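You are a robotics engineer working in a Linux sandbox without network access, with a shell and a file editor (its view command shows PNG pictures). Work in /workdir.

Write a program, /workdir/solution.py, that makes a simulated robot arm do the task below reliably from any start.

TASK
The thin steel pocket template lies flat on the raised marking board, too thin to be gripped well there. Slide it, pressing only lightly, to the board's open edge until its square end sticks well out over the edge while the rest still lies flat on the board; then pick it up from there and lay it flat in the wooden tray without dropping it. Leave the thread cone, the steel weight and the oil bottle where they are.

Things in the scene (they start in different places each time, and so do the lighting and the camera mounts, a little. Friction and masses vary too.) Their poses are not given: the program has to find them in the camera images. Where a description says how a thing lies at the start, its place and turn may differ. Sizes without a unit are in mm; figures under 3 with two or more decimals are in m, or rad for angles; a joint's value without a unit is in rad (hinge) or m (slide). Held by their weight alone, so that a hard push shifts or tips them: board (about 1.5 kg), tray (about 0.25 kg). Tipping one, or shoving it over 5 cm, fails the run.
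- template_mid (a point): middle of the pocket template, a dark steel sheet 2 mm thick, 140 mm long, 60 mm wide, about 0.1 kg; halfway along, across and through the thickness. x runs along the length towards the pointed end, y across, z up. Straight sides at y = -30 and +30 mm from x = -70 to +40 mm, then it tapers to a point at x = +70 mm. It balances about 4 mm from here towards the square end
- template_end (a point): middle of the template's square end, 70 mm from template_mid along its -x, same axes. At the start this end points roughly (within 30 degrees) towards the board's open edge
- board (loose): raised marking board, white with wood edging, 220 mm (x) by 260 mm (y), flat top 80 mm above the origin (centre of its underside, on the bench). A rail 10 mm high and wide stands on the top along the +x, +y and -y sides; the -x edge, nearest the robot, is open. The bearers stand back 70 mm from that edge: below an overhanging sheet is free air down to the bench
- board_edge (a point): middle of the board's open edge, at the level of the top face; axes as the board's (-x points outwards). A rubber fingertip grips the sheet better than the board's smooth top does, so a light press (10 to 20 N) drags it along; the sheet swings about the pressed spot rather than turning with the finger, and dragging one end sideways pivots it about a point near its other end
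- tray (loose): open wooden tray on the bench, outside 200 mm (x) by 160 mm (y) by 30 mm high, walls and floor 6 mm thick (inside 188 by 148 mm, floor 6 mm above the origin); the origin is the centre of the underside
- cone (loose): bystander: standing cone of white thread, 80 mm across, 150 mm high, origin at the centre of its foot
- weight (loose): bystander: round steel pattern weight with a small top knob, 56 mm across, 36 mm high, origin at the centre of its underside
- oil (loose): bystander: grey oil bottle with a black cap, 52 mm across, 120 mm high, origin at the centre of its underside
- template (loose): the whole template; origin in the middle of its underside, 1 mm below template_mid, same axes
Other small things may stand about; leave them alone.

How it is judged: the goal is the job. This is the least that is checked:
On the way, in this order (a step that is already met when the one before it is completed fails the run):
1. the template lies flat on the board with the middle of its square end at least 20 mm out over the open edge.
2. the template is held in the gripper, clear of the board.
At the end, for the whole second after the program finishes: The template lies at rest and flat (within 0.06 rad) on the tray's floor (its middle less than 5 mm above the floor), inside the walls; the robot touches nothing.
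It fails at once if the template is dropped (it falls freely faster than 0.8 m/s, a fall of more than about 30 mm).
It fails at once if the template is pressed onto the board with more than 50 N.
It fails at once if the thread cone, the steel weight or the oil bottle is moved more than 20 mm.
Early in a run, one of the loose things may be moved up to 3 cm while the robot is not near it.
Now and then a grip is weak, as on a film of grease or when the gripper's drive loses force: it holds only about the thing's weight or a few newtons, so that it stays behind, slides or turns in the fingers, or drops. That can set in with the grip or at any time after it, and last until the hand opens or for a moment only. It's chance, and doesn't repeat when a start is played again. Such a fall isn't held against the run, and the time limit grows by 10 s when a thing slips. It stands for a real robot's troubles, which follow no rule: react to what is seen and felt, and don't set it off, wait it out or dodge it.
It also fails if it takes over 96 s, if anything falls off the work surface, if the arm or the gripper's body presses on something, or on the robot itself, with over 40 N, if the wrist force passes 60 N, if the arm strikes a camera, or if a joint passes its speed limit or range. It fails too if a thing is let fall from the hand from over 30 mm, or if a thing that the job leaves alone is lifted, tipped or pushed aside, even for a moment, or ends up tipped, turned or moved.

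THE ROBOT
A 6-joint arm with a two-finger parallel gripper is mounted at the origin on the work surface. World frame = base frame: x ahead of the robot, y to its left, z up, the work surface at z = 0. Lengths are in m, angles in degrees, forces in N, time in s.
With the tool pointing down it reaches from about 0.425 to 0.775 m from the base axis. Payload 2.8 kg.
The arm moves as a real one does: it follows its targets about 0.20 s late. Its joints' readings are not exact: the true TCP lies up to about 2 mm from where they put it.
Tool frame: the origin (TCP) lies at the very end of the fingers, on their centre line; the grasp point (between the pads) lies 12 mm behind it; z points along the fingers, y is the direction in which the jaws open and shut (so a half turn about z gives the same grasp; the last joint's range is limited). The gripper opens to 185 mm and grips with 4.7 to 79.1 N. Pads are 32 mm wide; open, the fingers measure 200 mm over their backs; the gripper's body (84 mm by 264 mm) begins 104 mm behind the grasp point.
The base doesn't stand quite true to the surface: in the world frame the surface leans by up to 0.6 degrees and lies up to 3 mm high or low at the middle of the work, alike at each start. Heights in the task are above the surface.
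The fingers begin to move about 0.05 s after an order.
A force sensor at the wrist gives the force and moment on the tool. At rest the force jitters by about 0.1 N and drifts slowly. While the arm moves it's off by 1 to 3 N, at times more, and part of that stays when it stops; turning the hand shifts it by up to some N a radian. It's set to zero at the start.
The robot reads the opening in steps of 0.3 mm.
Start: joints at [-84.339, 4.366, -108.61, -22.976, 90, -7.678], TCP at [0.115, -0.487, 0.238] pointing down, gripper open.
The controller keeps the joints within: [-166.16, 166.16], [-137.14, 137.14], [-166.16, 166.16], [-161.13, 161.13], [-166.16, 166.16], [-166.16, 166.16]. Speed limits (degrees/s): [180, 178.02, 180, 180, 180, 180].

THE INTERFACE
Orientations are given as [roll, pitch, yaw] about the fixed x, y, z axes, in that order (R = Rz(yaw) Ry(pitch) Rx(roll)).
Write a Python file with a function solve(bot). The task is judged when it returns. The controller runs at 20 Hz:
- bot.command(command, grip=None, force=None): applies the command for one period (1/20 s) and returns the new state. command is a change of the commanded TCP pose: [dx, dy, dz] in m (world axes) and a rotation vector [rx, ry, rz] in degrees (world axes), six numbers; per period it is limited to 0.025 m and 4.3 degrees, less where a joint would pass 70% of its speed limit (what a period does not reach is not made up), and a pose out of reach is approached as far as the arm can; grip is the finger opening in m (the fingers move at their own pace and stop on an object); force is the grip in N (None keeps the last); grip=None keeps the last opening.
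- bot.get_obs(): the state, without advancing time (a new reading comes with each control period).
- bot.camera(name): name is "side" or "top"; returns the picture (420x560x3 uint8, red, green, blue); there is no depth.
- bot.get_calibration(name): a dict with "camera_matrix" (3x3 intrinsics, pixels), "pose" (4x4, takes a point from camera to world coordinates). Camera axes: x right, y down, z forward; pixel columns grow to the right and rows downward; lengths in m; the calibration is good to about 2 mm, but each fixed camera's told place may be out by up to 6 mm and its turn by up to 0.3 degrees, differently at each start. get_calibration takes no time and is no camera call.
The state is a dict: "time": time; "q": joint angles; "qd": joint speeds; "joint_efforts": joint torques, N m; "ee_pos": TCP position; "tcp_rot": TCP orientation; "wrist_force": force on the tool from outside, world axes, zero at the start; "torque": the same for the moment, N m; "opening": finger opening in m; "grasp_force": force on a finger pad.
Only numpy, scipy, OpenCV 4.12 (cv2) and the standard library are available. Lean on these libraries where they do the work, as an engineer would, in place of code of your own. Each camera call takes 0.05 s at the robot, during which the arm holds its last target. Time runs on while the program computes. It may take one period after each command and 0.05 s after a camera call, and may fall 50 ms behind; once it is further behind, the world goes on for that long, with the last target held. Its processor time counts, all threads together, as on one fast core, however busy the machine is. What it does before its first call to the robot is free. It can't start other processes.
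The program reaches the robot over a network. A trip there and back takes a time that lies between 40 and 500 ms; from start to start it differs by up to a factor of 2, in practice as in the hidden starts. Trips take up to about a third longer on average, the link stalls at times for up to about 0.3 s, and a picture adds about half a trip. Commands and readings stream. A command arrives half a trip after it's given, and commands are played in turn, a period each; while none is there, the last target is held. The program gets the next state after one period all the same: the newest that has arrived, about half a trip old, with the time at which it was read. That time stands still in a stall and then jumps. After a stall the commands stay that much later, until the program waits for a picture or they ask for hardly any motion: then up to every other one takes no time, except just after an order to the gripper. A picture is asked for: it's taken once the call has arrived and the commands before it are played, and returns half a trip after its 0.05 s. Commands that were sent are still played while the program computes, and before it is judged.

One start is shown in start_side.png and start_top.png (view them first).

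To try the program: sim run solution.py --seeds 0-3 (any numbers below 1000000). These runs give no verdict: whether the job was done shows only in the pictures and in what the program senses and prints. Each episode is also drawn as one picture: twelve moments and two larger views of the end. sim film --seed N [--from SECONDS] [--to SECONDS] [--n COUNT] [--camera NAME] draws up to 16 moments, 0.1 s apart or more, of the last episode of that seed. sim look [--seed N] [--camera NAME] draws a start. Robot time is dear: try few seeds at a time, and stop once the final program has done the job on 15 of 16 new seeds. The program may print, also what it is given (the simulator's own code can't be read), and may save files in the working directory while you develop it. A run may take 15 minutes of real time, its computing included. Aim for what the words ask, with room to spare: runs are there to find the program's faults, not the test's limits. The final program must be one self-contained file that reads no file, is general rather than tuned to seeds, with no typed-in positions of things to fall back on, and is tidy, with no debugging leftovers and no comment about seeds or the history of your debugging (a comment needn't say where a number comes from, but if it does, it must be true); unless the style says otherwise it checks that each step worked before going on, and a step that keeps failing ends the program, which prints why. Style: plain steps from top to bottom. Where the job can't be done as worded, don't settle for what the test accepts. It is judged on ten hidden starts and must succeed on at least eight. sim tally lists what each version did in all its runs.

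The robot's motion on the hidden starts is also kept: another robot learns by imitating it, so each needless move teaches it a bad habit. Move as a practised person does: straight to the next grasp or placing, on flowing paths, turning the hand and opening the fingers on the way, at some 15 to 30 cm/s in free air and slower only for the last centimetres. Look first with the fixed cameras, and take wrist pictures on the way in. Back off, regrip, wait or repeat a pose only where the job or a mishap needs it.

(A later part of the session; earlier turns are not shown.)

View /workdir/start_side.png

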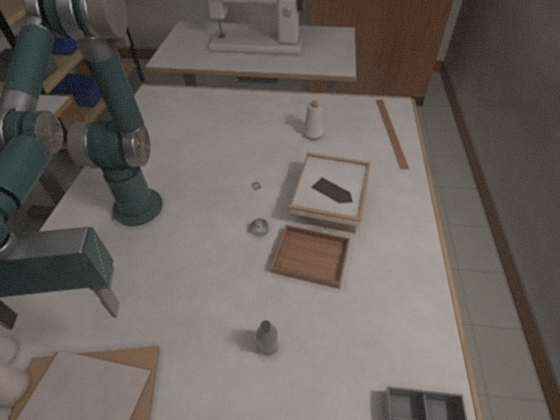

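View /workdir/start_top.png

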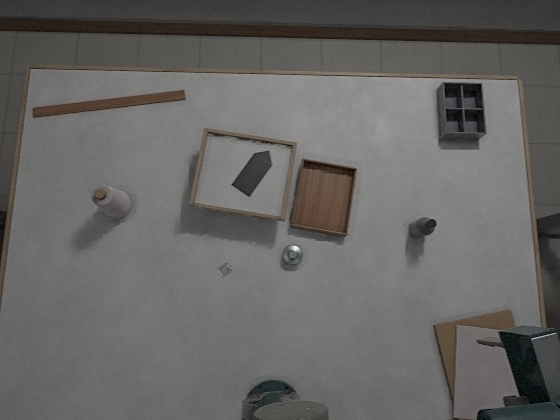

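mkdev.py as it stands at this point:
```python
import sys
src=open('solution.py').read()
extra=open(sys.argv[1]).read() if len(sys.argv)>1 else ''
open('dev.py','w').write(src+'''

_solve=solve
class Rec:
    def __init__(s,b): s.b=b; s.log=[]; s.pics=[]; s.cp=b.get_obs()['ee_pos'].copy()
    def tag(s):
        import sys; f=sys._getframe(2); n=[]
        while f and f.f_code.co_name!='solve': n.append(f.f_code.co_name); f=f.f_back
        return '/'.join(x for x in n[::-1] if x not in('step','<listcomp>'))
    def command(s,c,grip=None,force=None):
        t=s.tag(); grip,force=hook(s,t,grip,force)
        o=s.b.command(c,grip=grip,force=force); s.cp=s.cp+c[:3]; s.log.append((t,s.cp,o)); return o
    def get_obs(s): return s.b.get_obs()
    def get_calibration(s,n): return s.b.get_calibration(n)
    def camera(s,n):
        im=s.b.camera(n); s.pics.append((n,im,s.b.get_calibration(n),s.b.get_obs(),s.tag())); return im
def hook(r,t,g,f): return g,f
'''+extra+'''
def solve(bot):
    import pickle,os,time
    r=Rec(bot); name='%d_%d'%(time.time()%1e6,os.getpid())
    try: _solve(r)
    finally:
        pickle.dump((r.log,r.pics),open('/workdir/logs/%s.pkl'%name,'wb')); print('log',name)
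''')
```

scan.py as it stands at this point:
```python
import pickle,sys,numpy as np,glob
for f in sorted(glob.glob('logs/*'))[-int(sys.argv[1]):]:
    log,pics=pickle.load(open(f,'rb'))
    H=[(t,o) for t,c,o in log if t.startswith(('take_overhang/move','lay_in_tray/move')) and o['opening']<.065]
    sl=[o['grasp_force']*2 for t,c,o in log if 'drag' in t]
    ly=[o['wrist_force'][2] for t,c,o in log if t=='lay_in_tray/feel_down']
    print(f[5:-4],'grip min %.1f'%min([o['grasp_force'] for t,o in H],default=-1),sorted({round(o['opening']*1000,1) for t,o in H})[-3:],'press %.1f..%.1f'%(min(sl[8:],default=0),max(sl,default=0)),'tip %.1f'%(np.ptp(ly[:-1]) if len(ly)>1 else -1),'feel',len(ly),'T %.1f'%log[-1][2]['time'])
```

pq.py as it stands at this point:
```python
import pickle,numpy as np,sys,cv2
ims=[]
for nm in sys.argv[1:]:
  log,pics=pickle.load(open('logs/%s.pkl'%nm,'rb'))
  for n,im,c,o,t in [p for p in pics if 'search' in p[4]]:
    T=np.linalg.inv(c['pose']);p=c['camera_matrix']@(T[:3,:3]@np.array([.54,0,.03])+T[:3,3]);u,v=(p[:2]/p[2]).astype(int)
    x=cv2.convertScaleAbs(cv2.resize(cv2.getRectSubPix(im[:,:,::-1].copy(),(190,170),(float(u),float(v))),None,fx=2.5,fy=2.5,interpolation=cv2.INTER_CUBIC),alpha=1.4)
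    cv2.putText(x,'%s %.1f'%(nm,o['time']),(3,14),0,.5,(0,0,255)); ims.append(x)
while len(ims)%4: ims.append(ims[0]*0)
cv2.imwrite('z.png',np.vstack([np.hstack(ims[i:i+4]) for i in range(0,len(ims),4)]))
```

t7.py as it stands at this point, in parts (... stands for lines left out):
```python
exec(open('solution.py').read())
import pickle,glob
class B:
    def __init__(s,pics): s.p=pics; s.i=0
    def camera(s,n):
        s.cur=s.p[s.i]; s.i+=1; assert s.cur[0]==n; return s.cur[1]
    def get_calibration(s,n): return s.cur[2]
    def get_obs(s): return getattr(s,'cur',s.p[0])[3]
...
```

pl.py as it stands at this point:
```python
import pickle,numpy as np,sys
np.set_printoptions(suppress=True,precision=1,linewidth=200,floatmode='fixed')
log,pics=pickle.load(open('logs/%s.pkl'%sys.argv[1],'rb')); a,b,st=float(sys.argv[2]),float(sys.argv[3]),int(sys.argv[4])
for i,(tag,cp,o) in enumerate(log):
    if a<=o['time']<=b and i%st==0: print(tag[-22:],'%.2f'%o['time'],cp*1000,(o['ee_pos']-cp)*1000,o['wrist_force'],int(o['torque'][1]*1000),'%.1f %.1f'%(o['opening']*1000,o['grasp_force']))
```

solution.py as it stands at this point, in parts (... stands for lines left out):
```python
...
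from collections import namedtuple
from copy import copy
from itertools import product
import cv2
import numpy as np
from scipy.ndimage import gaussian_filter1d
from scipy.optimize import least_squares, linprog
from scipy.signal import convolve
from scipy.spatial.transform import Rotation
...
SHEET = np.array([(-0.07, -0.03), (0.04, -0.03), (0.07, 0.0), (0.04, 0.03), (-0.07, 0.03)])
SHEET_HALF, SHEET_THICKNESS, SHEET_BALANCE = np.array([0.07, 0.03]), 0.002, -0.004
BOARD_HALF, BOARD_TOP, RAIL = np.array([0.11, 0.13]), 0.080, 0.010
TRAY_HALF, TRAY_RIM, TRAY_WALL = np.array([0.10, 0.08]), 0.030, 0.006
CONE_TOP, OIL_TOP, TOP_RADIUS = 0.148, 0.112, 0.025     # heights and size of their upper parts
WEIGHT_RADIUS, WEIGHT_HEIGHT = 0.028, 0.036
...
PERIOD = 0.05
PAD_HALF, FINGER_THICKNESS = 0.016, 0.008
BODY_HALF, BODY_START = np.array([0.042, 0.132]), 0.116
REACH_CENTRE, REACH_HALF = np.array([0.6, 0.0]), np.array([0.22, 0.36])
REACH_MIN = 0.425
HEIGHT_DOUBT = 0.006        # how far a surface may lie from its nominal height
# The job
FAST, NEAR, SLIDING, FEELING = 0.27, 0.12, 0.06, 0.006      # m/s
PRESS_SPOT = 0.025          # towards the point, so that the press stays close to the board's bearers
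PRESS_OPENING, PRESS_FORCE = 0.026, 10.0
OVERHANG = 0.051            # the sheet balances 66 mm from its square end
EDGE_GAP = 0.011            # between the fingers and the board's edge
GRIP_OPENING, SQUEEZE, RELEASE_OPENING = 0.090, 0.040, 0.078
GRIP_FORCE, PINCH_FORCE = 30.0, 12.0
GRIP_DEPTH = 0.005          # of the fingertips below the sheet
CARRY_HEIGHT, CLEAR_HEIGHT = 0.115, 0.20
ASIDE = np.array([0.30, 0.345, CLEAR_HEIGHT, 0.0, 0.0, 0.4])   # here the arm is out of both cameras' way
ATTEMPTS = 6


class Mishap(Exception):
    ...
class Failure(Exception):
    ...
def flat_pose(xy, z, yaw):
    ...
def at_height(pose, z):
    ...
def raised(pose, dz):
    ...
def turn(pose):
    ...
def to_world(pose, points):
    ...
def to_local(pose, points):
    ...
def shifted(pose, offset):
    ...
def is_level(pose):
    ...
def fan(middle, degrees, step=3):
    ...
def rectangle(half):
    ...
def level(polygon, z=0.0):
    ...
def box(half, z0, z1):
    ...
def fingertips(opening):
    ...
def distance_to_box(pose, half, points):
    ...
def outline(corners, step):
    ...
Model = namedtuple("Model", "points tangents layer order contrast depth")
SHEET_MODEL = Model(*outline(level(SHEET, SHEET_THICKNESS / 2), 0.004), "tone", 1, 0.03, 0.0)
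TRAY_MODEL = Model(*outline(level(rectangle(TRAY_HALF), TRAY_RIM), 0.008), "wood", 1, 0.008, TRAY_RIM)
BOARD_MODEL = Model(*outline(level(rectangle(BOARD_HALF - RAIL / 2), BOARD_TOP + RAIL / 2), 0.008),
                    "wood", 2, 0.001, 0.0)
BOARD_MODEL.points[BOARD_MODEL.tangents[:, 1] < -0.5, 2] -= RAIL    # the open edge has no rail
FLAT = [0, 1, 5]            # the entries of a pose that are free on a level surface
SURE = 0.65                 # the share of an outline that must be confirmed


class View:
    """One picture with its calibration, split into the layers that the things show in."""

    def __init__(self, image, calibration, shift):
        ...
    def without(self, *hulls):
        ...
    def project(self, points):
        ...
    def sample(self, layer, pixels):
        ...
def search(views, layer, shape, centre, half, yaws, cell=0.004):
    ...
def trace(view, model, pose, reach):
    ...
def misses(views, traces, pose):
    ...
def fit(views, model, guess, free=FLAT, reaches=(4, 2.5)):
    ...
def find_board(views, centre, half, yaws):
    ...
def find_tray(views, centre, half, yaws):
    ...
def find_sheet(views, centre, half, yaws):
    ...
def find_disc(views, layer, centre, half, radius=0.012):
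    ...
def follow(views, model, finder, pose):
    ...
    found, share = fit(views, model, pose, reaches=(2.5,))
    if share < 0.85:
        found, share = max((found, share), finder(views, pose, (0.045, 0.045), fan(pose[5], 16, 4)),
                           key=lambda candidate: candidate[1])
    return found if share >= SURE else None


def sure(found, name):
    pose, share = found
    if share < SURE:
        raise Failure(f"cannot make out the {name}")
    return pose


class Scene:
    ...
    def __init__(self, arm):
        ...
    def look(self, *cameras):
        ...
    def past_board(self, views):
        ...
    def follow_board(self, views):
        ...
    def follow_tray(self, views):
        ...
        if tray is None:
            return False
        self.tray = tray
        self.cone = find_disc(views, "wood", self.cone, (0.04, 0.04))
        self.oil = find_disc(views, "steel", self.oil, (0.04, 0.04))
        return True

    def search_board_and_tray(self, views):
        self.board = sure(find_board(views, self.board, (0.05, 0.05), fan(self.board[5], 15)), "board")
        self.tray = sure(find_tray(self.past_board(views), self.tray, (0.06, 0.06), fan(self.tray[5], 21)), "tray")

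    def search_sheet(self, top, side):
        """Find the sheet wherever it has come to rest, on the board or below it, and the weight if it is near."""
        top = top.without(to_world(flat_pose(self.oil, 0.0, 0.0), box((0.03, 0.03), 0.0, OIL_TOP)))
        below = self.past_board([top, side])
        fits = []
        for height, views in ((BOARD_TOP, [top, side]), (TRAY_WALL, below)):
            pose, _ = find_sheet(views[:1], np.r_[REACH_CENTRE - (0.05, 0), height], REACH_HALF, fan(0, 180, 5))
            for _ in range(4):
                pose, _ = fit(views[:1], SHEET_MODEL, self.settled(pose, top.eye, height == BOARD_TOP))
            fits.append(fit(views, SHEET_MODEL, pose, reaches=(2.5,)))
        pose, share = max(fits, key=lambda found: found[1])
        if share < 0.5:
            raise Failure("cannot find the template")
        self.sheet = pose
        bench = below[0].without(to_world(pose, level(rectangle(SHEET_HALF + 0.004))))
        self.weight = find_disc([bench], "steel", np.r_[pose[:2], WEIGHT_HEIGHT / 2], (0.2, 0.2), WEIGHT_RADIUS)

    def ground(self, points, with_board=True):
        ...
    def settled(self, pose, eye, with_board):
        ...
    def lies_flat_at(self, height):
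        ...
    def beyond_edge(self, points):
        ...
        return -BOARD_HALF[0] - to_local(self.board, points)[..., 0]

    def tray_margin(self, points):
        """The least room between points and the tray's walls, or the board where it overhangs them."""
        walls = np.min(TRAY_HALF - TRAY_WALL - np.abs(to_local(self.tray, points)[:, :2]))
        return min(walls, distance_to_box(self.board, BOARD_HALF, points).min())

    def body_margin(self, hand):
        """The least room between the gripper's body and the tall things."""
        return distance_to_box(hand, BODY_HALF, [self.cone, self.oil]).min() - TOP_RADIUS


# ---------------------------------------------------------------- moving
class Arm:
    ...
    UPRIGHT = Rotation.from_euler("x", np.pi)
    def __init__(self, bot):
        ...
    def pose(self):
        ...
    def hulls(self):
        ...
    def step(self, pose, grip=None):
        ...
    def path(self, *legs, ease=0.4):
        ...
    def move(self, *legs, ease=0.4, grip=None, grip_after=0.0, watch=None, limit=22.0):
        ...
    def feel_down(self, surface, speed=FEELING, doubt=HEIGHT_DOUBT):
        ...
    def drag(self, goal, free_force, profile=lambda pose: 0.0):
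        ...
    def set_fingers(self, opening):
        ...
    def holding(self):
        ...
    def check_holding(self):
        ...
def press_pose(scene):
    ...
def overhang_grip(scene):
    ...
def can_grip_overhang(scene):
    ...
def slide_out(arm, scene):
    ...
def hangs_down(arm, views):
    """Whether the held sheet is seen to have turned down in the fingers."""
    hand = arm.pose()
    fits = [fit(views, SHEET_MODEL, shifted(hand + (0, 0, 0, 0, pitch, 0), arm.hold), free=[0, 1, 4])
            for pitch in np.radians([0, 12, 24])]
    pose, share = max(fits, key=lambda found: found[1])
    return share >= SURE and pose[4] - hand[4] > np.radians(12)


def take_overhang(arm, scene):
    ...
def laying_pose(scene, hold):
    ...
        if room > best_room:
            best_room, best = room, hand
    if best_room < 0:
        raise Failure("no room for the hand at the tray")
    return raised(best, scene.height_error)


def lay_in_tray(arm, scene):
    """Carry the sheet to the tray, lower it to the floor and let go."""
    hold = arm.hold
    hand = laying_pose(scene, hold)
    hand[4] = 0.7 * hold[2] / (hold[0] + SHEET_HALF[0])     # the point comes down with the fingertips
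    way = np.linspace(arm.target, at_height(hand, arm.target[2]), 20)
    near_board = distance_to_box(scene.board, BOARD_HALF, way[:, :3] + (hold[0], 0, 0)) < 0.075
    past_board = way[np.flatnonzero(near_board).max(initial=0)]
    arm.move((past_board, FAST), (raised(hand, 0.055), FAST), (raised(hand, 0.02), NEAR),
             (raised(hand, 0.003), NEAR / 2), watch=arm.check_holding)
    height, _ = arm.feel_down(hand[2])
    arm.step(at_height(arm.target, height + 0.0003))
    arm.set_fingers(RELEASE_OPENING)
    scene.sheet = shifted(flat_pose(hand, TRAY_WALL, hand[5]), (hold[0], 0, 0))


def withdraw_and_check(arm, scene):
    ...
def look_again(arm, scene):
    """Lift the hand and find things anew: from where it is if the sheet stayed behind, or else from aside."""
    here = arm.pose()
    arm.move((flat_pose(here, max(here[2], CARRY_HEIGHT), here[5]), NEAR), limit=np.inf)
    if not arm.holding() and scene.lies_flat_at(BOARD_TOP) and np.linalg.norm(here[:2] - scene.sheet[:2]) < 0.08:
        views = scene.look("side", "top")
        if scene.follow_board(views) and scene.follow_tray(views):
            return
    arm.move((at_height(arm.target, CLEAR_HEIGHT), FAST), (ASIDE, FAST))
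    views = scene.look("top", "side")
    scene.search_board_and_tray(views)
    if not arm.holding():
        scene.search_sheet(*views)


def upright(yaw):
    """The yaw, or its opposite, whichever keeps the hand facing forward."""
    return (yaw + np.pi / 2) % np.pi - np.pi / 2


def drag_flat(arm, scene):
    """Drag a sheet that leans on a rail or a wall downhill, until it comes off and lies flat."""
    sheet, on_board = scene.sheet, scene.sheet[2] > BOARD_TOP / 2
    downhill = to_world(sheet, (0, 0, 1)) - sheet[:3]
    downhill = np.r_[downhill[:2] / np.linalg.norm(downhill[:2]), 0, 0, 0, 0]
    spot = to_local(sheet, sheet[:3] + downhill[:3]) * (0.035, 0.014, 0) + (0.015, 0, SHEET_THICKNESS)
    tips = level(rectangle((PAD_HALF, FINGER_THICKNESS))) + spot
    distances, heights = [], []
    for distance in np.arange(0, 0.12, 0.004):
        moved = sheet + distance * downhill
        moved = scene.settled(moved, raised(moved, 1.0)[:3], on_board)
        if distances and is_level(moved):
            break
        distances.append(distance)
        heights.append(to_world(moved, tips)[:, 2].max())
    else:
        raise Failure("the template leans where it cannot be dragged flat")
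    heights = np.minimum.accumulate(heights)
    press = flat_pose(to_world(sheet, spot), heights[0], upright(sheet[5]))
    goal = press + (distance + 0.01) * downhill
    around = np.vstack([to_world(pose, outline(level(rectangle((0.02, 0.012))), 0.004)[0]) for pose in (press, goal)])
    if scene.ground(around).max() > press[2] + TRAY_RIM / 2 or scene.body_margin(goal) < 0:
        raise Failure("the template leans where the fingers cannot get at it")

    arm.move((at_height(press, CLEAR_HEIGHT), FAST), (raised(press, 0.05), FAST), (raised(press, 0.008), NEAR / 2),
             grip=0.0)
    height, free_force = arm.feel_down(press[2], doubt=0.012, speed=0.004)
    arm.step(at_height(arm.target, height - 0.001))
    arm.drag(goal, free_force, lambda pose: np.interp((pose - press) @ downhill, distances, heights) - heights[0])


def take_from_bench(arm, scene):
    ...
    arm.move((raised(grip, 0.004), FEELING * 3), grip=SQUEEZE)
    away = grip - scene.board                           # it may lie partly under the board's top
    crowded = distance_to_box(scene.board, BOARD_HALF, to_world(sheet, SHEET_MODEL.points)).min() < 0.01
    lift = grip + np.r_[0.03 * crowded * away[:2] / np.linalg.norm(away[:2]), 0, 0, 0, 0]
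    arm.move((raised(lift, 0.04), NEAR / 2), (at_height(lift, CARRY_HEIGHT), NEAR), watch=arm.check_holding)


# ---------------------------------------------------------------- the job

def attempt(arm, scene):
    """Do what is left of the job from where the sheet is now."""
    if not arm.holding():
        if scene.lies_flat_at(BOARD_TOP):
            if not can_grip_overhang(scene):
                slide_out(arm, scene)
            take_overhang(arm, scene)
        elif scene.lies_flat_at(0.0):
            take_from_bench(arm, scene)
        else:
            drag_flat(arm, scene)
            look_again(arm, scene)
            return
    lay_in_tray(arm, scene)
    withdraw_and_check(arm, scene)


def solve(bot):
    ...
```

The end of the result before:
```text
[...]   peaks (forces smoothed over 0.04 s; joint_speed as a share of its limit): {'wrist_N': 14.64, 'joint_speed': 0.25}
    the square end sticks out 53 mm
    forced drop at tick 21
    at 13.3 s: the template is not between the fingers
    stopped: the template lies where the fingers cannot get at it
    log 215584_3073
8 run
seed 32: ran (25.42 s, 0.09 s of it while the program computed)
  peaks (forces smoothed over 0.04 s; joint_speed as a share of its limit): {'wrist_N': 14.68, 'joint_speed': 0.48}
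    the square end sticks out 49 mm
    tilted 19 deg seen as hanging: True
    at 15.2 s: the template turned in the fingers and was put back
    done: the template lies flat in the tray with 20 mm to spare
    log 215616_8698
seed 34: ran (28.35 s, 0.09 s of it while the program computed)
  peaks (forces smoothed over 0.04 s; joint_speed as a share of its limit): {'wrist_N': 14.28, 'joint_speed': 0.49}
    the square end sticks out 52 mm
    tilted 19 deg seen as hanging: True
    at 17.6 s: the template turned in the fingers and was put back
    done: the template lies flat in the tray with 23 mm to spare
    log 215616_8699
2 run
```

```bash
cd /workdir; sed -i "s/if 'search' in p\[4\]\]/if 'look_again' in p[4] and p[3]['ee_pos'][2]>.17][:2]/" pq.py; python3 pq.py 215562_1223 215562_1227 215562_1225 215562_1226 215572_2145 215573_2219 215576_2384 215584_3073; python3 pl.py 215572_2145 21 23.4 2;  python3 pl.py 215562_1226 21.8 24 2
```

View /workdir/z.png

```text
e_from_bench/feel_down 21.07 [475.4  68.4   1.0] [ 0.0 -0.4  1.6] [-0.8  1.9  0.3] -4 78.0 0.0
e_from_bench/feel_down 21.18 [475.4  68.4   0.8] [ 0.1 -0.5  1.6] [-0.8  2.1  0.1] -2 78.0 0.0
e_from_bench/feel_down 21.27 [475.4  68.4   0.6] [ 0.1 -0.5  1.6] [-0.9  2.0  0.1] -8 78.0 0.0
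ttempt/take_from_bench 21.37 [475.4  68.4   1.6] [ 0.1 -0.5  0.6] [-5.0  1.5  6.8] 1086 78.0 3.3
ttempt/take_from_bench 21.47 [475.4  68.4   1.6] [ 0.1 -0.5  0.6] [-7.7  1.2 11.0] 1798 78.0 5.4
ttempt/take_from_bench 21.57 [475.4  68.4   1.6] [ 0.1 -0.5  0.6] [-11.0   1.0  16.3] 2676 78.0 8.0
ttempt/take_from_bench 21.67 [475.4  68.4   1.6] [ 0.2 -0.5  0.6] [-2.5  3.6  9.0] 521 77.7 4.4
ttempt/take_from_bench 21.77 [475.4  68.4   1.6] [ 0.2 -0.5  0.6] [-1.0  3.3  7.1] 79 75.5 3.4
ttempt/take_from_bench 21.87 [475.4  68.4   1.6] [ 0.2 -0.5  0.6] [-1.0  3.3  7.1] 95 73.3 3.5
ttempt/take_from_bench 21.98 [475.4  68.4   1.6] [ 0.2 -0.5  0.6] [-0.9  3.3  7.1] 91 70.8 3.5
ttempt/take_from_bench 22.06 [475.4  68.4   1.6] [ 0.2 -0.5  0.6] [-0.9  3.2  7.0] 98 69.0 3.5
ttempt/take_from_bench 22.16 [475.4  68.4   1.6] [ 0.2 -0.5  0.6] [-0.9  3.3  7.2] 87 66.5 3.5
ttempt/take_from_bench 22.27 [475.4  68.4   1.6] [ 0.2 -0.5  0.6] [-0.9  3.2  7.3] 97 64.0 3.5
t/take_from_bench/move 22.37 [475.4  68.4   1.6] [ 0.2 -0.5  0.6] [-0.9  3.2  7.2] 92 61.8 3.5
t/take_from_bench/move 22.45 [475.4  68.4   1.8] [ 0.2 -0.5  0.3] [-0.8  3.2  7.2] 101 59.9 5.8
t/take_from_bench/move 22.48 [475.4  68.4   2.7] [ 0.2 -0.4 -0.6] [-2.5  4.0 10.3] 382 59.3 8.4
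t/take_from_bench/move 22.48 [475.4  68.4   4.1] [ 0.2 -0.4 -1.9] [-2.5  4.0 10.3] 382 59.3 8.4
t/take_from_bench/move 22.76 [475.4  68.4   5.1] [ 0.5 -0.7 -2.7] [-0.7  2.0  9.6] -5 59.0 4.9
t/take_from_bench/move 22.87 [475.4  68.4   5.6] [ 0.6 -0.7 -3.1] [-0.7  2.2  9.7] -21 59.0 4.9
t/take_from_bench/move 22.97 [475.4  68.4   5.6] [ 0.5 -0.7 -3.1] [-0.4  1.9  5.5] -64 59.0 2.7
t/take_from_bench/move 23.07 [475.4  68.4   5.9] [-0.5 -0.7 -3.3] [-0.6  1.6  0.4] -21 59.0 0.4
t/take_from_bench/move 23.18 [475.4  68.4   7.8] [-0.9 -0.7 -4.1] [-0.7  1.6  2.3] -24 55.5 1.2
look_again/move 23.27 [475.4  68.4   9.7] [-1.0 -0.7 -4.9] [-1.0  2.1  0.1] 2 43.1 0.0
look_again/move 23.37 [475.4  68.4  11.6] [-1.1 -0.7 -6.1] [-0.9  1.9 -0.1] -16 40.6 0.0
e_from_bench/feel_down 21.87 [559.7  35.2   1.0] [ 0.0 -0.6  1.4] [3.0 1.3 0.1] -98 78.0 0.0
e_from_bench/feel_down 21.96 [559.7  35.2   0.8] [ 0.0 -0.6  1.5] [3.1 1.4 0.0] -95 78.0 0.0
e_from_bench/feel_down 22.06 [559.7  35.2   0.6] [ 0.0 -0.6  1.5] [ 3.0  1.2 -0.0] -109 78.0 0.0
e_from_bench/feel_down 22.17 [559.7  35.2   0.4] [ 0.1 -0.6  1.4] [ 3.2  1.1 -0.1] -103 78.0 0.0
ttempt/take_from_bench 22.26 [559.7  35.2   1.1] [ 0.0 -0.6  0.6] [-0.8  1.4  5.7] 943 78.0 2.8
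ttempt/take_from_bench 22.36 [559.7  35.2   1.1] [ 0.1 -0.6  0.6] [-3.5  1.3  9.2] 1646 78.0 4.6
ttempt/take_from_bench 22.47 [559.7  35.2   1.1] [ 0.1 -0.6  0.6] [3.0 1.1 4.2] 197 77.7 2.0
ttempt/take_from_bench 22.57 [559.7  35.2   1.1] [ 0.2 -0.6  0.6] [2.9 0.7 3.1] -58 75.8 1.5
ttempt/take_from_bench 22.66 [559.7  35.2   1.1] [ 0.2 -0.6  0.6] [3.1 0.7 3.0] -54 73.6 1.6
ttempt/take_from_bench 22.76 [559.7  35.2   1.1] [ 0.1 -0.6  0.6] [3.1 0.7 3.0] -52 71.4 1.6
ttempt/take_from_bench 22.87 [559.7  35.2   1.1] [ 0.2 -0.6  0.6] [3.1 0.8 3.1] -63 69.0 1.6
ttempt/take_from_bench 22.96 [559.7  35.2   1.1] [ 0.1 -0.6  0.6] [3.2 0.7 3.0] -53 66.8 1.6
ttempt/take_from_bench 23.07 [559.7  35.2   1.1] [ 0.2 -0.6  0.6] [3.1 0.8 3.1] -56 64.3 1.6
ttempt/take_from_bench 23.16 [559.7  35.2   1.1] [ 0.1 -0.6  0.6] [3.0 0.7 3.0] -55 62.1 1.6
t/take_from_bench/move 23.26 [559.7  35.2   1.2] [ 0.2 -0.6  0.6] [3.0 1.0 3.1] -63 59.9 2.9
t/take_from_bench/move 23.36 [559.7  35.2   1.4] [ 0.1 -0.6  0.3] [4.2 0.7 5.3] -331 59.0 12.8
t/take_from_bench/move 23.47 [559.7  35.2   2.3] [ 0.1 -0.6 -0.6] [3.2 1.0 6.5] -55 59.0 15.0
t/take_from_bench/move 23.57 [559.7  35.2   3.7] [ 0.1 -0.6 -1.9] [3.1 1.1 6.4] -25 59.0 15.0
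t/take_from_bench/move 23.66 [559.7  35.2   4.7] [ 0.0 -0.6 -3.0] [3.9 1.0 8.4] -195 59.0 15.9
t/take_from_bench/move 23.77 [559.7  35.2   5.1] [-0.3 -0.6 -3.1] [ 3.6 -0.6 10.0] -120 58.3 14.6
t/take_from_bench/move 23.86 [559.7  35.2   5.2] [ 0.1 -0.5 -1.5] [1.2 2.6 7.3] 101 46.5 4.8
look_again/move 23.96 [559.7  35.2   5.3] [-0.7 -0.6 -1.6] [2.9 1.4 3.7] -117 40.9 1.9
```

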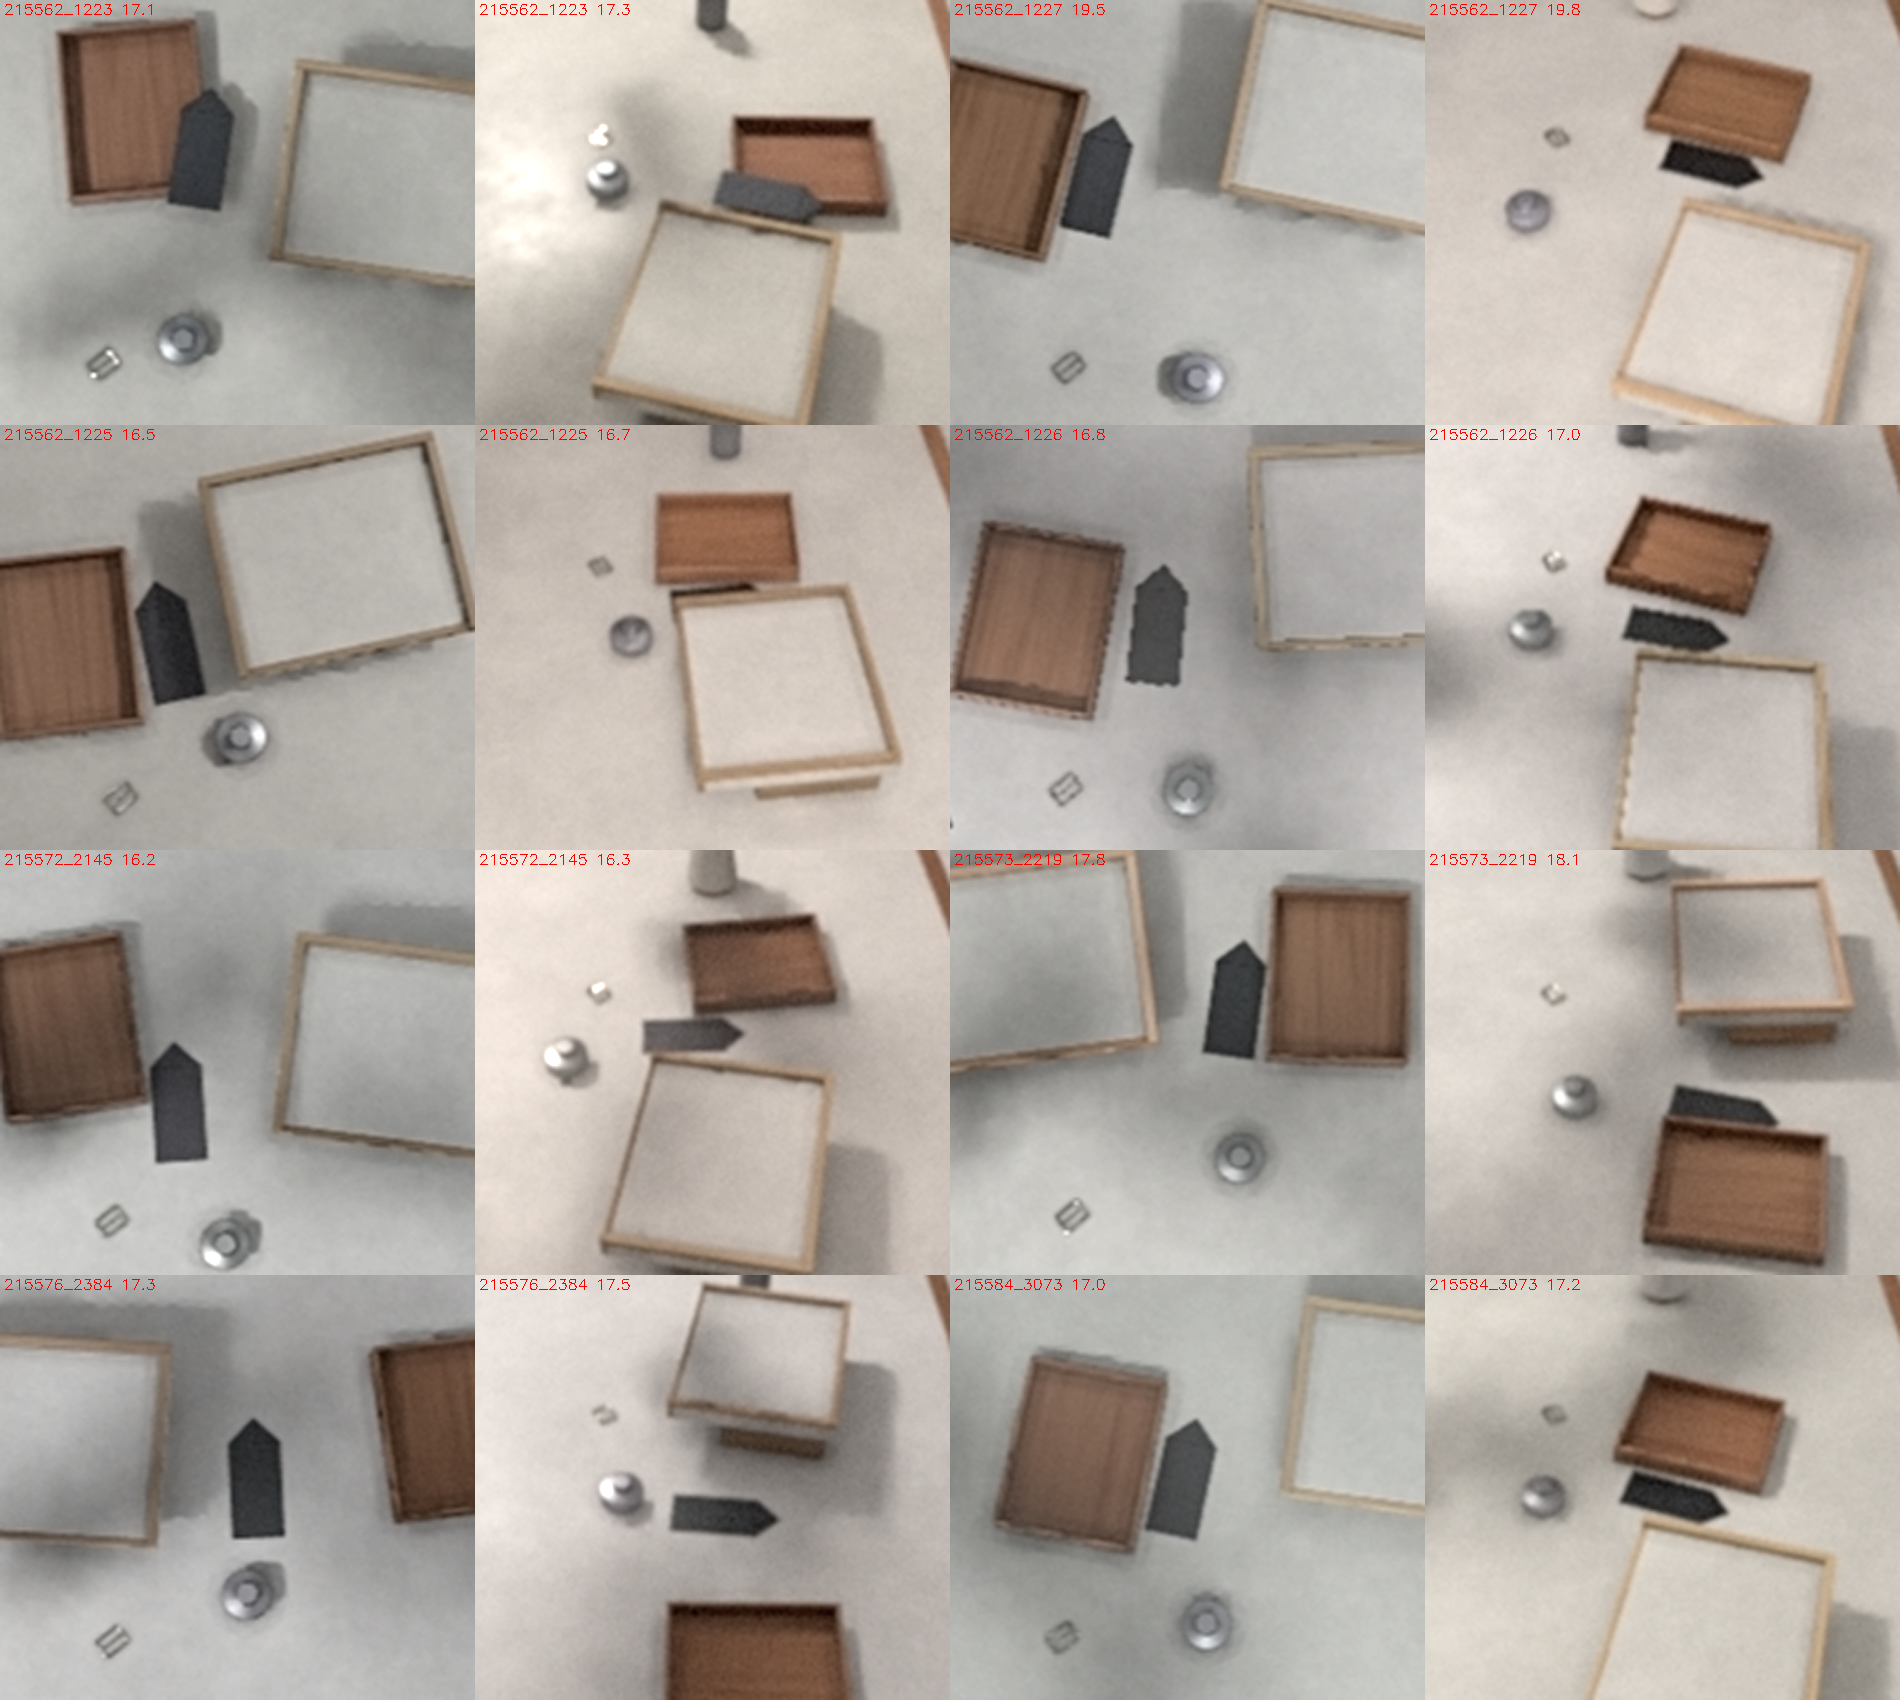

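```bash
cd /workdir; python3 - <<'E'
s=open('solution.py').read()
def rep(a,b):
    global s
    assert s.count(a)==1,(s.count(a),a)
    s=s.replace(a,b)
def between(a,b,new):
    global s
    i=s.index(a); j=s.index(b,i) if b else len(s)
    s=s[:i]+new+s[j:]
rep("def sure(found, name):","def sure(found, name, least=SURE):")
rep("    if share < SURE:\n        raise Failure","    if share < least:\n        raise Failure")
between("    def search_board_and_tray","    def search_sheet",'''    def search_board_and_tray(self, views):
        """Find both anew, though a fallen sheet may cover part of either."""
        board = find_board(views, self.board, (0.05, 0.05), fan(self.board[5], 15))
        self.board = sure(board, "board", PARTLY_SURE)
        tray = find_tray(self.past_board(views), self.tray, (0.06, 0.06), fan(self.tray[5], 21))
        self.tray = sure(tray, "tray", PARTLY_SURE)

''')
rep('''        pose, share = max(fits, key=lambda found: found[1])
        if share < 0.5:
            raise Failure("cannot find the template")
        self.sheet = pose
''','''        self.sheet = pose = sure(max(fits, key=lambda found: found[1]), "template", PARTLY_SURE)
''')
rep("SURE = 0.65                 # the share","SURE, PARTLY_SURE = 0.65, 0.5       # the share")
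rep("30.0, 12.0","30.0, 6.0")
rep('''    def body_margin''','''    def is_bare_bench(self, points):
        off_weight = np.linalg.norm(points[:, :2] - self.weight[:2], axis=1).min() > WEIGHT_RADIUS + 0.004
        return off_weight and not self.ground(points).any()

    def body_margin''')
between("def drag_flat","# ---------------------------------------------------------------- the job",'''def finger_room(hand, opening):
    """Points around the fingertips, with a little room to spare."""
    return to_world(hand, outline(level(rectangle(fingertips(opening)[2, :2] + 0.004)), 0.004)[0])


def drag_fallen(arm, scene, press, shift, profile=lambda pose: 0.0):
    """Press on the fallen sheet with the closed fingers and drag it by a level shift."""
    goal = press + shift
    around = np.vstack([finger_room(press, 0.0), finger_room(goal, 0.0)])
    if scene.ground(around).max() > press[2] + TRAY_RIM / 2 or scene.body_margin(goal) < 0:
        raise Failure("the template lies where the fingers cannot get at it")
    doubt = HEIGHT_DOUBT if is_level(scene.sheet) else 2 * HEIGHT_DOUBT
    arm.move((at_height(press, CLEAR_HEIGHT), FAST), (raised(press, 0.05), FAST),
             (raised(press, 0.7 * doubt), NEAR / 2), grip=0.0)
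    height, free_force = arm.feel_down(press[2], FEELING / 2, doubt)
    arm.step(at_height(arm.target, height - 0.001))
    arm.drag(goal, free_force, profile)


def drag_flat(arm, scene):
    """Drag a sheet that rests on a rail or a wall downhill, until it comes off and lies flat."""
    sheet, on_board = scene.sheet, scene.sheet[2] > BOARD_TOP / 2
    if is_level(sheet):
        downhill = (scene.board if on_board else scene.tray)[:2] - sheet[:2]
    else:
        downhill = to_world(sheet, (0, 0, 1))[:2] - sheet[:2]
    downhill = flat_pose(downhill / np.linalg.norm(downhill), 0.0, 0.0)
    spot = to_local(sheet, sheet[:3] + downhill[:3]) * (0.035, 0.014, 0) + (0.015, 0, SHEET_THICKNESS)
    distances, heights = [], []
    for distance in np.arange(0, 0.12, 0.004):
        moved = sheet + distance * downhill
        moved = scene.settled(moved, raised(moved, 1.0)[:3], on_board)
        if distances and is_level(moved) and moved[2] < sheet[2] - 0.002:
            break
        distances.append(distance)
        heights.append(to_world(moved, fingertips(0.0) + spot)[:, 2].max())
    else:
        raise Failure("the template rests where it cannot be dragged flat")
    rise = np.minimum.accumulate(heights) - heights[0]
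    press = flat_pose(to_world(sheet, spot), heights[0] + scene.height_error, upright(sheet[5]))
    drag_fallen(arm, scene, press, (distance + 0.01) * downhill,
                lambda pose: np.interp((pose - press) @ downhill, distances, rise))


def bench_grip(scene, sheet):
    """Hand pose across a sheet on the bench, as near its middle as there is room. None if there is none."""
    for along in (0.0, -0.015, 0.015, -0.03, 0.025, -0.045):
        grip = flat_pose(to_world(sheet, (along, 0, 0)), scene.height_error, upright(sheet[5]))
        if scene.is_bare_bench(finger_room(grip, RELEASE_OPENING)) and scene.body_margin(grip) > 0:
            return grip
    return None


def drag_clear(arm, scene):
    """Drag a sheet on the bench away from what keeps the fingers from its edges."""
    sheet = scene.sheet
    for distance, heading in product((0.02, 0.035, 0.05, 0.08), fan(sheet[5], 180, 30)):
        shift = flat_pose(distance * np.array([np.cos(heading), np.sin(heading)]), 0.0, 0.0)
        ends = [sheet + share * shift for share in (0.7, 1.2)]      # the sheet may fall short or go too far
        if all(bench_grip(scene, end) is not None and scene.is_bare_bench(to_world(end, SHEET_MODEL.points))
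               for end in ends):
            press = flat_pose(sheet, SHEET_THICKNESS + scene.height_error, upright(sheet[5]))
            drag_fallen(arm, scene, press, shift)
            return
    raise Failure("the template lies where the fingers cannot get at it")


def take_from_bench(arm, scene):
    """Pinch the fallen sheet by its long edges with the fingertips on the bench, and lift it."""
    grip = bench_grip(scene, scene.sheet)
    arm.hold, arm.force = to_local(grip, scene.sheet[:3]) * (1, 0, 0), GRIP_FORCE
    arm.move((at_height(grip, CLEAR_HEIGHT), FAST), (raised(grip, 0.05), FAST), (raised(grip, 0.0025), NEAR / 2),
             grip=RELEASE_OPENING)
    height, _ = arm.feel_down(grip[2], FEELING / 3)     # the bench is much harder than the board
    for opening in np.linspace(RELEASE_OPENING, 2 * SHEET_HALF[1] + 0.001, 15):
        arm.step(at_height(arm.target, height - 0.0006), opening)
    arm.force = PINCH_FORCE                             # a hard or quick pinch rides up over the sheet
    for opening in np.linspace(2 * SHEET_HALF[1], SQUEEZE, 12):
        arm.step(arm.target, opening)
    away = grip[:2] - scene.board[:2]                   # it may lie partly under the board's top
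    under = distance_to_box(scene.board, BOARD_HALF, to_world(scene.sheet, SHEET_MODEL.points)).min() < 0.01
    lift = grip + flat_pose(0.03 * under * away / np.linalg.norm(away), 0.0, 0.0)
    arm.move((raised(grip, 0.005), 0.02), (raised(lift, 0.04), NEAR / 2), (at_height(lift, CARRY_HEIGHT), NEAR),
             watch=arm.check_holding)


''')
between("    if not arm.holding():\n        if scene.lies_flat_at(BOARD_TOP)","    lay_in_tray(arm, scene)\n    withdraw",'''    if not arm.holding():
        if scene.lies_flat_at(BOARD_TOP):
            if not can_grip_overhang(scene):
                slide_out(arm, scene)
            take_overhang(arm, scene)
        elif scene.lies_flat_at(0.0) and bench_grip(scene, scene.sheet) is not None:
            take_from_bench(arm, scene)
        else:
            if scene.lies_flat_at(0.0):
                drag_clear(arm, scene)
            else:
                drag_flat(arm, scene)
            look_again(arm, scene)
            return
''')
open('solution.py','w').write(s)
E
for p in "51 20" "52 23" "53 22" "54 23" "55 18" "56 21"; do set -- $p; sed "s/LO,HI/$2,$2/" drop.py > d1.py; python3 mkdev.py d1.py; sim run dev.py --seeds $1 | grep -v -e printed -e drawn -e '1 run'; done
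```

```text
seed 51: ran (18.75 s, 0.14 s of it while the program computed)
  peaks (forces smoothed over 0.04 s; joint_speed as a share of its limit): {'wrist_N': 14.54, 'joint_speed': 0.22}
    the square end sticks out 48 mm
    forced drop at tick 20
    at 13.3 s: the template is not between the fingers
    stopped: cannot make out the tray
    log 215710_11579
seed 52: ran (41.63 s, 0.45 s of it while the program computed)
  peaks (forces smoothed over 0.04 s; joint_speed as a share of its limit): {'wrist_N': 16.05, 'joint_speed': 0.27}
    the square end sticks out 52 mm
    forced drop at tick 23
    at 13.4 s: the template is not between the fingers
    done: the template lies flat in the tray with 23 mm to spare
    log 215720_11591
seed 53: ran (18.3 s, 0.35 s of it while the program computed)
  peaks (forces smoothed over 0.04 s; joint_speed as a share of its limit): {'wrist_N': 14.64, 'joint_speed': 0.25}
    the square end sticks out 52 mm
    forced drop at tick 22
    at 13.3 s: the template is not between the fingers
    stopped: the template lies where the fingers cannot get at it
    log 215742_12650
seed 54: ran (31.42 s, 0.28 s of it while the program computed)
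  peaks (forces smoothed over 0.04 s; joint_speed as a share of its limit): {'wrist_N': 15.36, 'joint_speed': 0.28}
    the square end sticks out 50 mm
    forced drop at tick 23
    at 13.2 s: the template is not between the fingers
    done: the template lies flat in the tray with 23 mm to spare
    log 215752_13121
seed 55: ran (71.08 s, 1.12 s of it while the program computed)
  peaks (forces smoothed over 0.04 s; joint_speed as a share of its limit): {'wrist_N': 18.5, 'joint_speed': 0.35}
    the square end sticks out 47 mm
    forced drop at tick 18
    at 12.5 s: the template is not between the fingers
    at 23.5 s: the template is not between the fingers
    at 34.1 s: the template is not between the fingers
    at 44.5 s: the template is not between the fingers
    at 55.2 s: the template is not between the fingers
    at 65.9 s: the template is not between the fingers
    stopped: the template is not in the tray after 6 attempts
    log 215769_13905
seed 56: ran (44.14 s, 0.41 s of it while the program computed)
  peaks (forces smoothed over 0.04 s; joint_speed as a share of its limit): {'wrist_N': 14.87, 'joint_speed': 0.25}
    the square end sticks out 52 mm
    forced drop at tick 21
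    at 13.9 s: the template is not between the fingers
    done: the template lies flat in the tray with 23 mm to spare
    log 215804_15216
```

```bash
cd /workdir; python3 pl.py 215769_13905 22.0 23.7 1; echo; python3 pl.py 215752_13121 23 24.8 2; python3 scan.py 6; cat > t8.py <<'E'
exec(open('solution.py').read())
import pickle,sys
np.set_printoptions(suppress=True,precision=3)
exec(open('t7.py').read().split('import pickle,glob')[1].split('for f in')[0])
for nm in sys.argv[1:]:
    log,pics=pickle.load(open('logs/%s.pkl'%nm,'rb')); b=B(pics); a=Arm(b); sc=Scene(a); sc.look('side'); sc.follow_tray(sc.look('side','top')); sc.look('side'); v=sc.look('top','side')
    print(sc.tray); pv=sc.past_board(v)
    print(find_tray(pv, sc.tray, (0.06, 0.06), fan(sc.tray[5], 21)),find_tray(pv[:1], sc.tray, (0.06, 0.06), fan(sc.tray[5], 21)),fit(pv,TRAY_MODEL,sc.tray))
    sc.search_sheet(*v); print(sc.sheet,sc.weight,sc.board)
E
python3 t8.py 215710_11579 215742_12650
```

```text
ttempt/take_from_bench 22.03 [477.4  66.9   1.6] [ 0.2 -0.4  0.6] [-0.8  1.7  6.8] 68 69.3 3.3
ttempt/take_from_bench 22.08 [477.4  66.9   1.6] [ 0.2 -0.4  0.6] [-0.9  1.9  6.8] 68 68.0 3.3
ttempt/take_from_bench 22.13 [477.4  66.9   1.6] [ 0.2 -0.4  0.6] [-0.8  2.0  6.8] 54 66.8 3.3
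ttempt/take_from_bench 22.18 [477.4  66.9   1.6] [ 0.2 -0.4  0.6] [-0.9  1.9  6.7] 64 65.5 3.3
ttempt/take_from_bench 22.24 [477.4  66.9   1.6] [ 0.2 -0.4  0.6] [-0.8  1.9  6.8] 67 64.3 3.3
ttempt/take_from_bench 22.28 [477.4  66.9   1.6] [ 0.2 -0.4  0.6] [-1.1  1.9  6.8] 55 63.0 3.4
ttempt/take_from_bench 22.34 [477.4  66.9   1.6] [ 0.2 -0.4  0.6] [-1.0  1.8  6.8] 66 61.8 3.3
ttempt/take_from_bench 22.39 [477.4  66.9   1.6] [ 0.2 -0.4  0.6] [-0.8  1.7  6.8] 56 60.5 3.3
ttempt/take_from_bench 22.43 [477.4  66.9   1.6] [ 0.2 -0.4  0.6] [-0.8  1.9  6.8] 52 59.6 7.0
ttempt/take_from_bench 22.48 [477.4  66.9   1.6] [ 0.2 -0.4  0.6] [-0.9  1.9  6.8] 53 59.6 7.0
ttempt/take_from_bench 22.48 [477.4  66.9   1.6] [ 0.2 -0.4  0.6] [-0.9  1.9  6.8] 53 59.6 7.0
ttempt/take_from_bench 22.48 [477.4  66.9   1.6] [ 0.2 -0.4  0.6] [-0.9  1.9  6.8] 53 59.6 7.0
ttempt/take_from_bench 22.48 [477.4  66.9   1.6] [ 0.2 -0.4  0.6] [-0.9  1.9  6.8] 53 59.6 7.0
ttempt/take_from_bench 22.68 [477.4  66.9   1.6] [ 0.2 -0.4  0.6] [-0.7  1.9  6.7] 56 59.6 7.0
t/take_from_bench/move 22.73 [477.4  66.9   1.6] [ 0.2 -0.4  0.6] [-0.9  2.0  6.7] 69 59.6 7.0
t/take_from_bench/move 22.77 [477.4  66.9   1.7] [ 0.2 -0.4  0.5] [-0.8  1.9  6.9] 60 59.6 7.0
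t/take_from_bench/move 22.83 [477.4  66.9   1.9] [ 0.2 -0.4  0.3] [-0.8  1.9  6.8] 57 59.6 7.0
t/take_from_bench/move 22.88 [477.4  66.9   2.3] [ 0.2 -0.4 -0.1] [-0.8  1.8  6.9] 62 59.6 7.0
t/take_from_bench/move 22.94 [477.4  66.9   2.9] [ 0.2 -0.4 -0.7] [-0.8  1.9  6.8] 48 59.6 7.0
t/take_from_bench/move 22.98 [477.4  66.9   3.7] [ 0.2 -0.4 -1.6] [-0.8  1.8  6.8] 52 59.6 7.0
t/take_from_bench/move 23.03 [477.4  66.9   4.8] [ 0.2 -0.4 -2.6] [-0.8  1.9  6.7] 54 59.6 7.0
t/take_from_bench/move 23.09 [477.4  66.9   6.2] [ 0.2 -0.4 -4.0] [-0.8  1.8  6.9] 63 59.6 7.0
t/take_from_bench/move 23.14 [477.4  66.9   7.9] [ 0.2 -0.4 -5.8] [-0.9  1.9  6.8] 68 59.6 7.0
t/take_from_bench/move 23.18 [477.4  66.9  10.1] [ 0.2 -0.4 -8.0] [-0.8  1.8  6.7] 65 59.6 7.0
t/take_from_bench/move 23.24 [477.4  66.9  12.6] [  0.2  -0.4 -10.5] [-0.9  1.8  6.7] 63 59.6 7.0
t/take_from_bench/move 23.29 [477.4  66.9  15.4] [  0.2  -0.4 -13.3] [-0.9  2.0  6.8] 54 59.6 7.0
t/take_from_bench/move 23.34 [477.4  66.9  18.4] [  0.2  -0.4 -16.2] [-0.0  1.8  2.4] -177 59.6 6.3
t/take_from_bench/move 23.38 [477.4  66.9  21.4] [ -0.1  -0.4 -19.2] [0.5 1.9 1.1] -342 59.6 6.6
t/take_from_bench/move 23.44 [477.4  66.9  24.4] [ -0.7  -0.4 -21.7] [0.1 2.0 0.7] -119 58.0 6.4
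t/take_from_bench/move 23.49 [477.4  66.9  27.4] [ -1.3  -0.4 -24.0] [-1.1  1.4 -1.4] 32 58.0 5.6
t/take_from_bench/move 23.54 [477.4  66.9  30.4] [ -1.6  -0.4 -25.7] [-0.7  2.2 -0.3] -40 52.4 0.0
look_again/move 23.58 [477.4  66.9  30.5] [ -1.7  -0.5 -24.3] [-0.4  1.8 -0.2] -30 45.2 0.0
look_again/move 23.63 [477.4  66.9  31.0] [ -2.0  -0.5 -22.8] [-1.0  2.0 -0.2] -30 41.8 0.0
look_again/move 23.68 [477.4  66.9  32.3] [ -2.3  -0.4 -21.9] [-1.2  1.9 -0.7] 6 40.6 0.0

ttempt/take_from_bench 23.07 [559.7  35.2   1.1] [ 0.2 -0.6  0.6] [3.3 0.9 3.0] -48 63.3 1.5
ttempt/take_from_bench 23.17 [559.7  35.2   1.1] [ 0.1 -0.6  0.6] [3.1 0.5 3.0] -60 61.2 1.5
ttempt/take_from_bench 23.27 [559.7  35.2   1.1] [ 0.1 -0.6  0.6] [3.2 0.8 3.0] -65 59.6 6.5
ttempt/take_from_bench 23.38 [559.7  35.2   1.1] [ 0.1 -0.6  0.6] [5.4 0.8 4.0] -652 59.6 6.8
ttempt/take_from_bench 23.48 [559.7  35.2   1.1] [ 0.1 -0.6  0.6] [6.7 0.8 4.6] -935 59.6 7.1
ttempt/take_from_bench 23.57 [559.7  35.2   1.1] [ 0.1 -0.6  0.6] [7.5 0.6 5.3] -1168 59.6 7.6
t/take_from_bench/move 23.67 [559.7  35.2   1.2] [ 0.1 -0.6  0.5] [7.5 0.6 5.4] -1170 59.6 7.6
t/take_from_bench/move 23.77 [559.7  35.2   1.9] [ 0.1 -0.6 -0.2] [7.7 0.7 5.4] -1167 59.6 7.6
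t/take_from_bench/move 23.87 [559.7  35.2   3.3] [ 0.1 -0.6 -1.5] [7.6 0.7 5.4] -1171 59.6 7.6
t/take_from_bench/move 23.97 [559.7  35.2   5.8] [ 0.1 -0.6 -4.1] [8.3 0.6 6.4] -1368 59.6 8.2
t/take_from_bench/move 24.07 [559.7  35.2   9.7] [-0.6 -0.5 -8.0] [5.8 1.0 3.0] -716 59.6 7.2
t/take_from_bench/move 24.18 [559.7  35.2  15.1] [ -1.7  -0.4 -13.0] [ 2.9  1.2 -1.4] -89 59.3 6.0
t/take_from_bench/move 24.27 [559.7  35.2  21.1] [ -1.9  -0.5 -16.4] [ 3.0  1.4 -1.5] -111 59.3 6.0
t/take_from_bench/move 24.38 [559.7  35.2  27.1] [ -2.0  -0.5 -18.3] [ 3.4  1.1 -1.5] -128 59.3 6.0
t/take_from_bench/move 24.47 [559.7  35.2  33.2] [ -2.2  -0.5 -19.6] [ 2.8  1.3 -1.3] -104 59.3 6.0
t/take_from_bench/move 24.57 [559.7  35.2  40.4] [ -1.1  -0.5 -19.9] [ 3.0  1.5 -1.0] -140 59.3 6.0
t/take_from_bench/move 24.67 [559.7  35.2  49.7] [ -0.5  -0.5 -23.4] [ 3.8  1.8 -0.8] -113 59.3 6.0
t/take_from_bench/move 24.77 [559.7  35.2  61.0] [ -0.3  -0.5 -28.3] [ 3.0  1.5 -1.5] -118 59.3 6.0
215710_11579 grip min -1.0 [] press 10.5..14.9 tip -1.0 feel 0 T 16.7
215720_11591 grip min -1.0 [] press 0.0..17.2 tip -1.0 feel 0 T 39.9
215742_12650 grip min -1.0 [] press 11.5..16.5 tip -1.0 feel 0 T 16.3
215752_13121 grip min -1.0 [] press 11.9..15.0 tip -1.0 feel 0 T 29.6
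215769_13905 grip min -1.0 [] press 11.4..14.7 tip -1.0 feel 0 T 69.0
215804_15216 grip min -1.0 [] press 0.0..14.7 tip -1.0 feel 0 T 42.4
[0.657 0.118 0.    0.    0.    0.117]
(array([ 0.66 ,  0.13 ,  0.   ,  0.   ,  0.   , -0.053]), np.float64(0.31666666666666665)) (array([0.658, 0.118, 0.   , 0.   , 0.   , 0.11 ]), np.float64(0.8)) (array([0.657, 0.118, 0.   , 0.   , 0.   , 0.114]), np.float64(0.8273809523809523))
[ 0.614  0.038  0.03   0.     0.    -0.133] [0.414 0.046 0.018] [ 0.573 -0.18   0.     0.     0.    -0.123]
[0.542 0.2   0.    0.    0.    0.1  ]
(array([0.542, 0.2  , 0.   , 0.   , 0.   , 0.097]), np.float64(0.975609756097561)) (array([0.542, 0.2  , 0.   , 0.   , 0.   , 0.098]), np.float64(0.9777777777777777)) (array([0.542, 0.2  , 0.   , 0.   , 0.   , 0.097]), np.float64(0.975609756097561))
[0.547 0.083 0.    0.    0.    0.189] [0.427 0.019 0.018] [ 0.621 -0.102  0.     0.     0.     0.194]
```

```bash
cd /workdir; python3 - <<'E'
s=open('solution.py').read()
def rep(a,b):
    global s
    assert s.count(a)==1,(s.count(a),a)
    s=s.replace(a,b)
def between(a,b,new):
    global s
    i=s.index(a); j=s.index(b,i) if b else len(s)
    s=s[:i]+new+s[j:]
between("    def search_board_and_tray","    def search_sheet","")
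rep('''    scene.search_board_and_tray(views)
''','''    scene.board = sure(find_board(views, scene.board, (0.05, 0.05), fan(scene.board[5], 15)), "board", PARTLY_SURE)
    if not scene.follow_tray(views):
        raise Failure("cannot make out the tray")
''')
rep("(0.0, -0.015, 0.015, -0.03, 0.025, -0.045)","(SHEET_BALANCE, -0.018, 0.01)")
rep("as near its middle as there is room. None if there is none.","near its balance point. None if the fingers have no room.")
rep("(0.02, 0.035, 0.05, 0.08), fan(sheet[5], 180, 30)","(0.02, 0.035, 0.05, 0.08, 0.12), fan(sheet[5], 180, 20)")
open('solution.py','w').write(s)
E
for p in "51 20" "53 22" "55 18" "49 18" "43 16"; do set -- $p; sed "s/LO,HI/$2,$2/" drop.py > d1.py; python3 mkdev.py d1.py; sim run dev.py --seeds $1 | grep -v -e printed -e drawn -e '1 run'; done
```

```text
seed 51: ran (30.37 s, 0.5 s of it while the program computed)
  peaks (forces smoothed over 0.04 s; joint_speed as a share of its limit): {'wrist_N': 22.71, 'joint_speed': 0.22}
    the square end sticks out 48 mm
    forced drop at tick 20
    at 13.3 s: the template is not between the fingers
    done: the template lies flat in the tray with 1 mm to spare
    log 215854_16015
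seed 53: ran (18.29 s, 0.34 s of it while the program computed)
  peaks (forces smoothed over 0.04 s; joint_speed as a share of its limit): {'wrist_N': 14.82, 'joint_speed': 0.25}
    the square end sticks out 51 mm
    forced drop at tick 22
    at 13.3 s: the template is not between the fingers
    stopped: the template lies where the fingers cannot get at it
    log 215872_16810
seed 55: ran (40.58 s, 0.43 s of it while the program computed)
  peaks (forces smoothed over 0.04 s; joint_speed as a share of its limit): {'wrist_N': 17.32, 'joint_speed': 0.35}
    the square end sticks out 47 mm
    forced drop at tick 18
    at 12.5 s: the template is not between the fingers
    done: the template lies flat in the tray with 21 mm to spare
    log 215883_17702
seed 49: ran (32.33 s, 0.23 s of it while the program computed)
  peaks (forces smoothed over 0.04 s; joint_speed as a share of its limit): {'wrist_N': 14.66, 'joint_speed': 0.28}
    the square end sticks out 51 mm
    forced drop at tick 18
    at 13.9 s: the template is not between the fingers
    done: the template lies flat in the tray with 24 mm to spare
    log 215906_18497
seed 43: ran (44.28 s, 0.4 s of it while the program computed)
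  peaks (forces smoothed over 0.04 s; joint_speed as a share of its limit): {'wrist_N': 14.19, 'joint_speed': 0.27}
    the square end sticks out 52 mm
    forced drop at tick 16
    at 13.6 s: the template is not between the fingers
    the square end sticks out 52 mm
    done: the template lies flat in the tray with 21 mm to spare
    log 215926_19885
```

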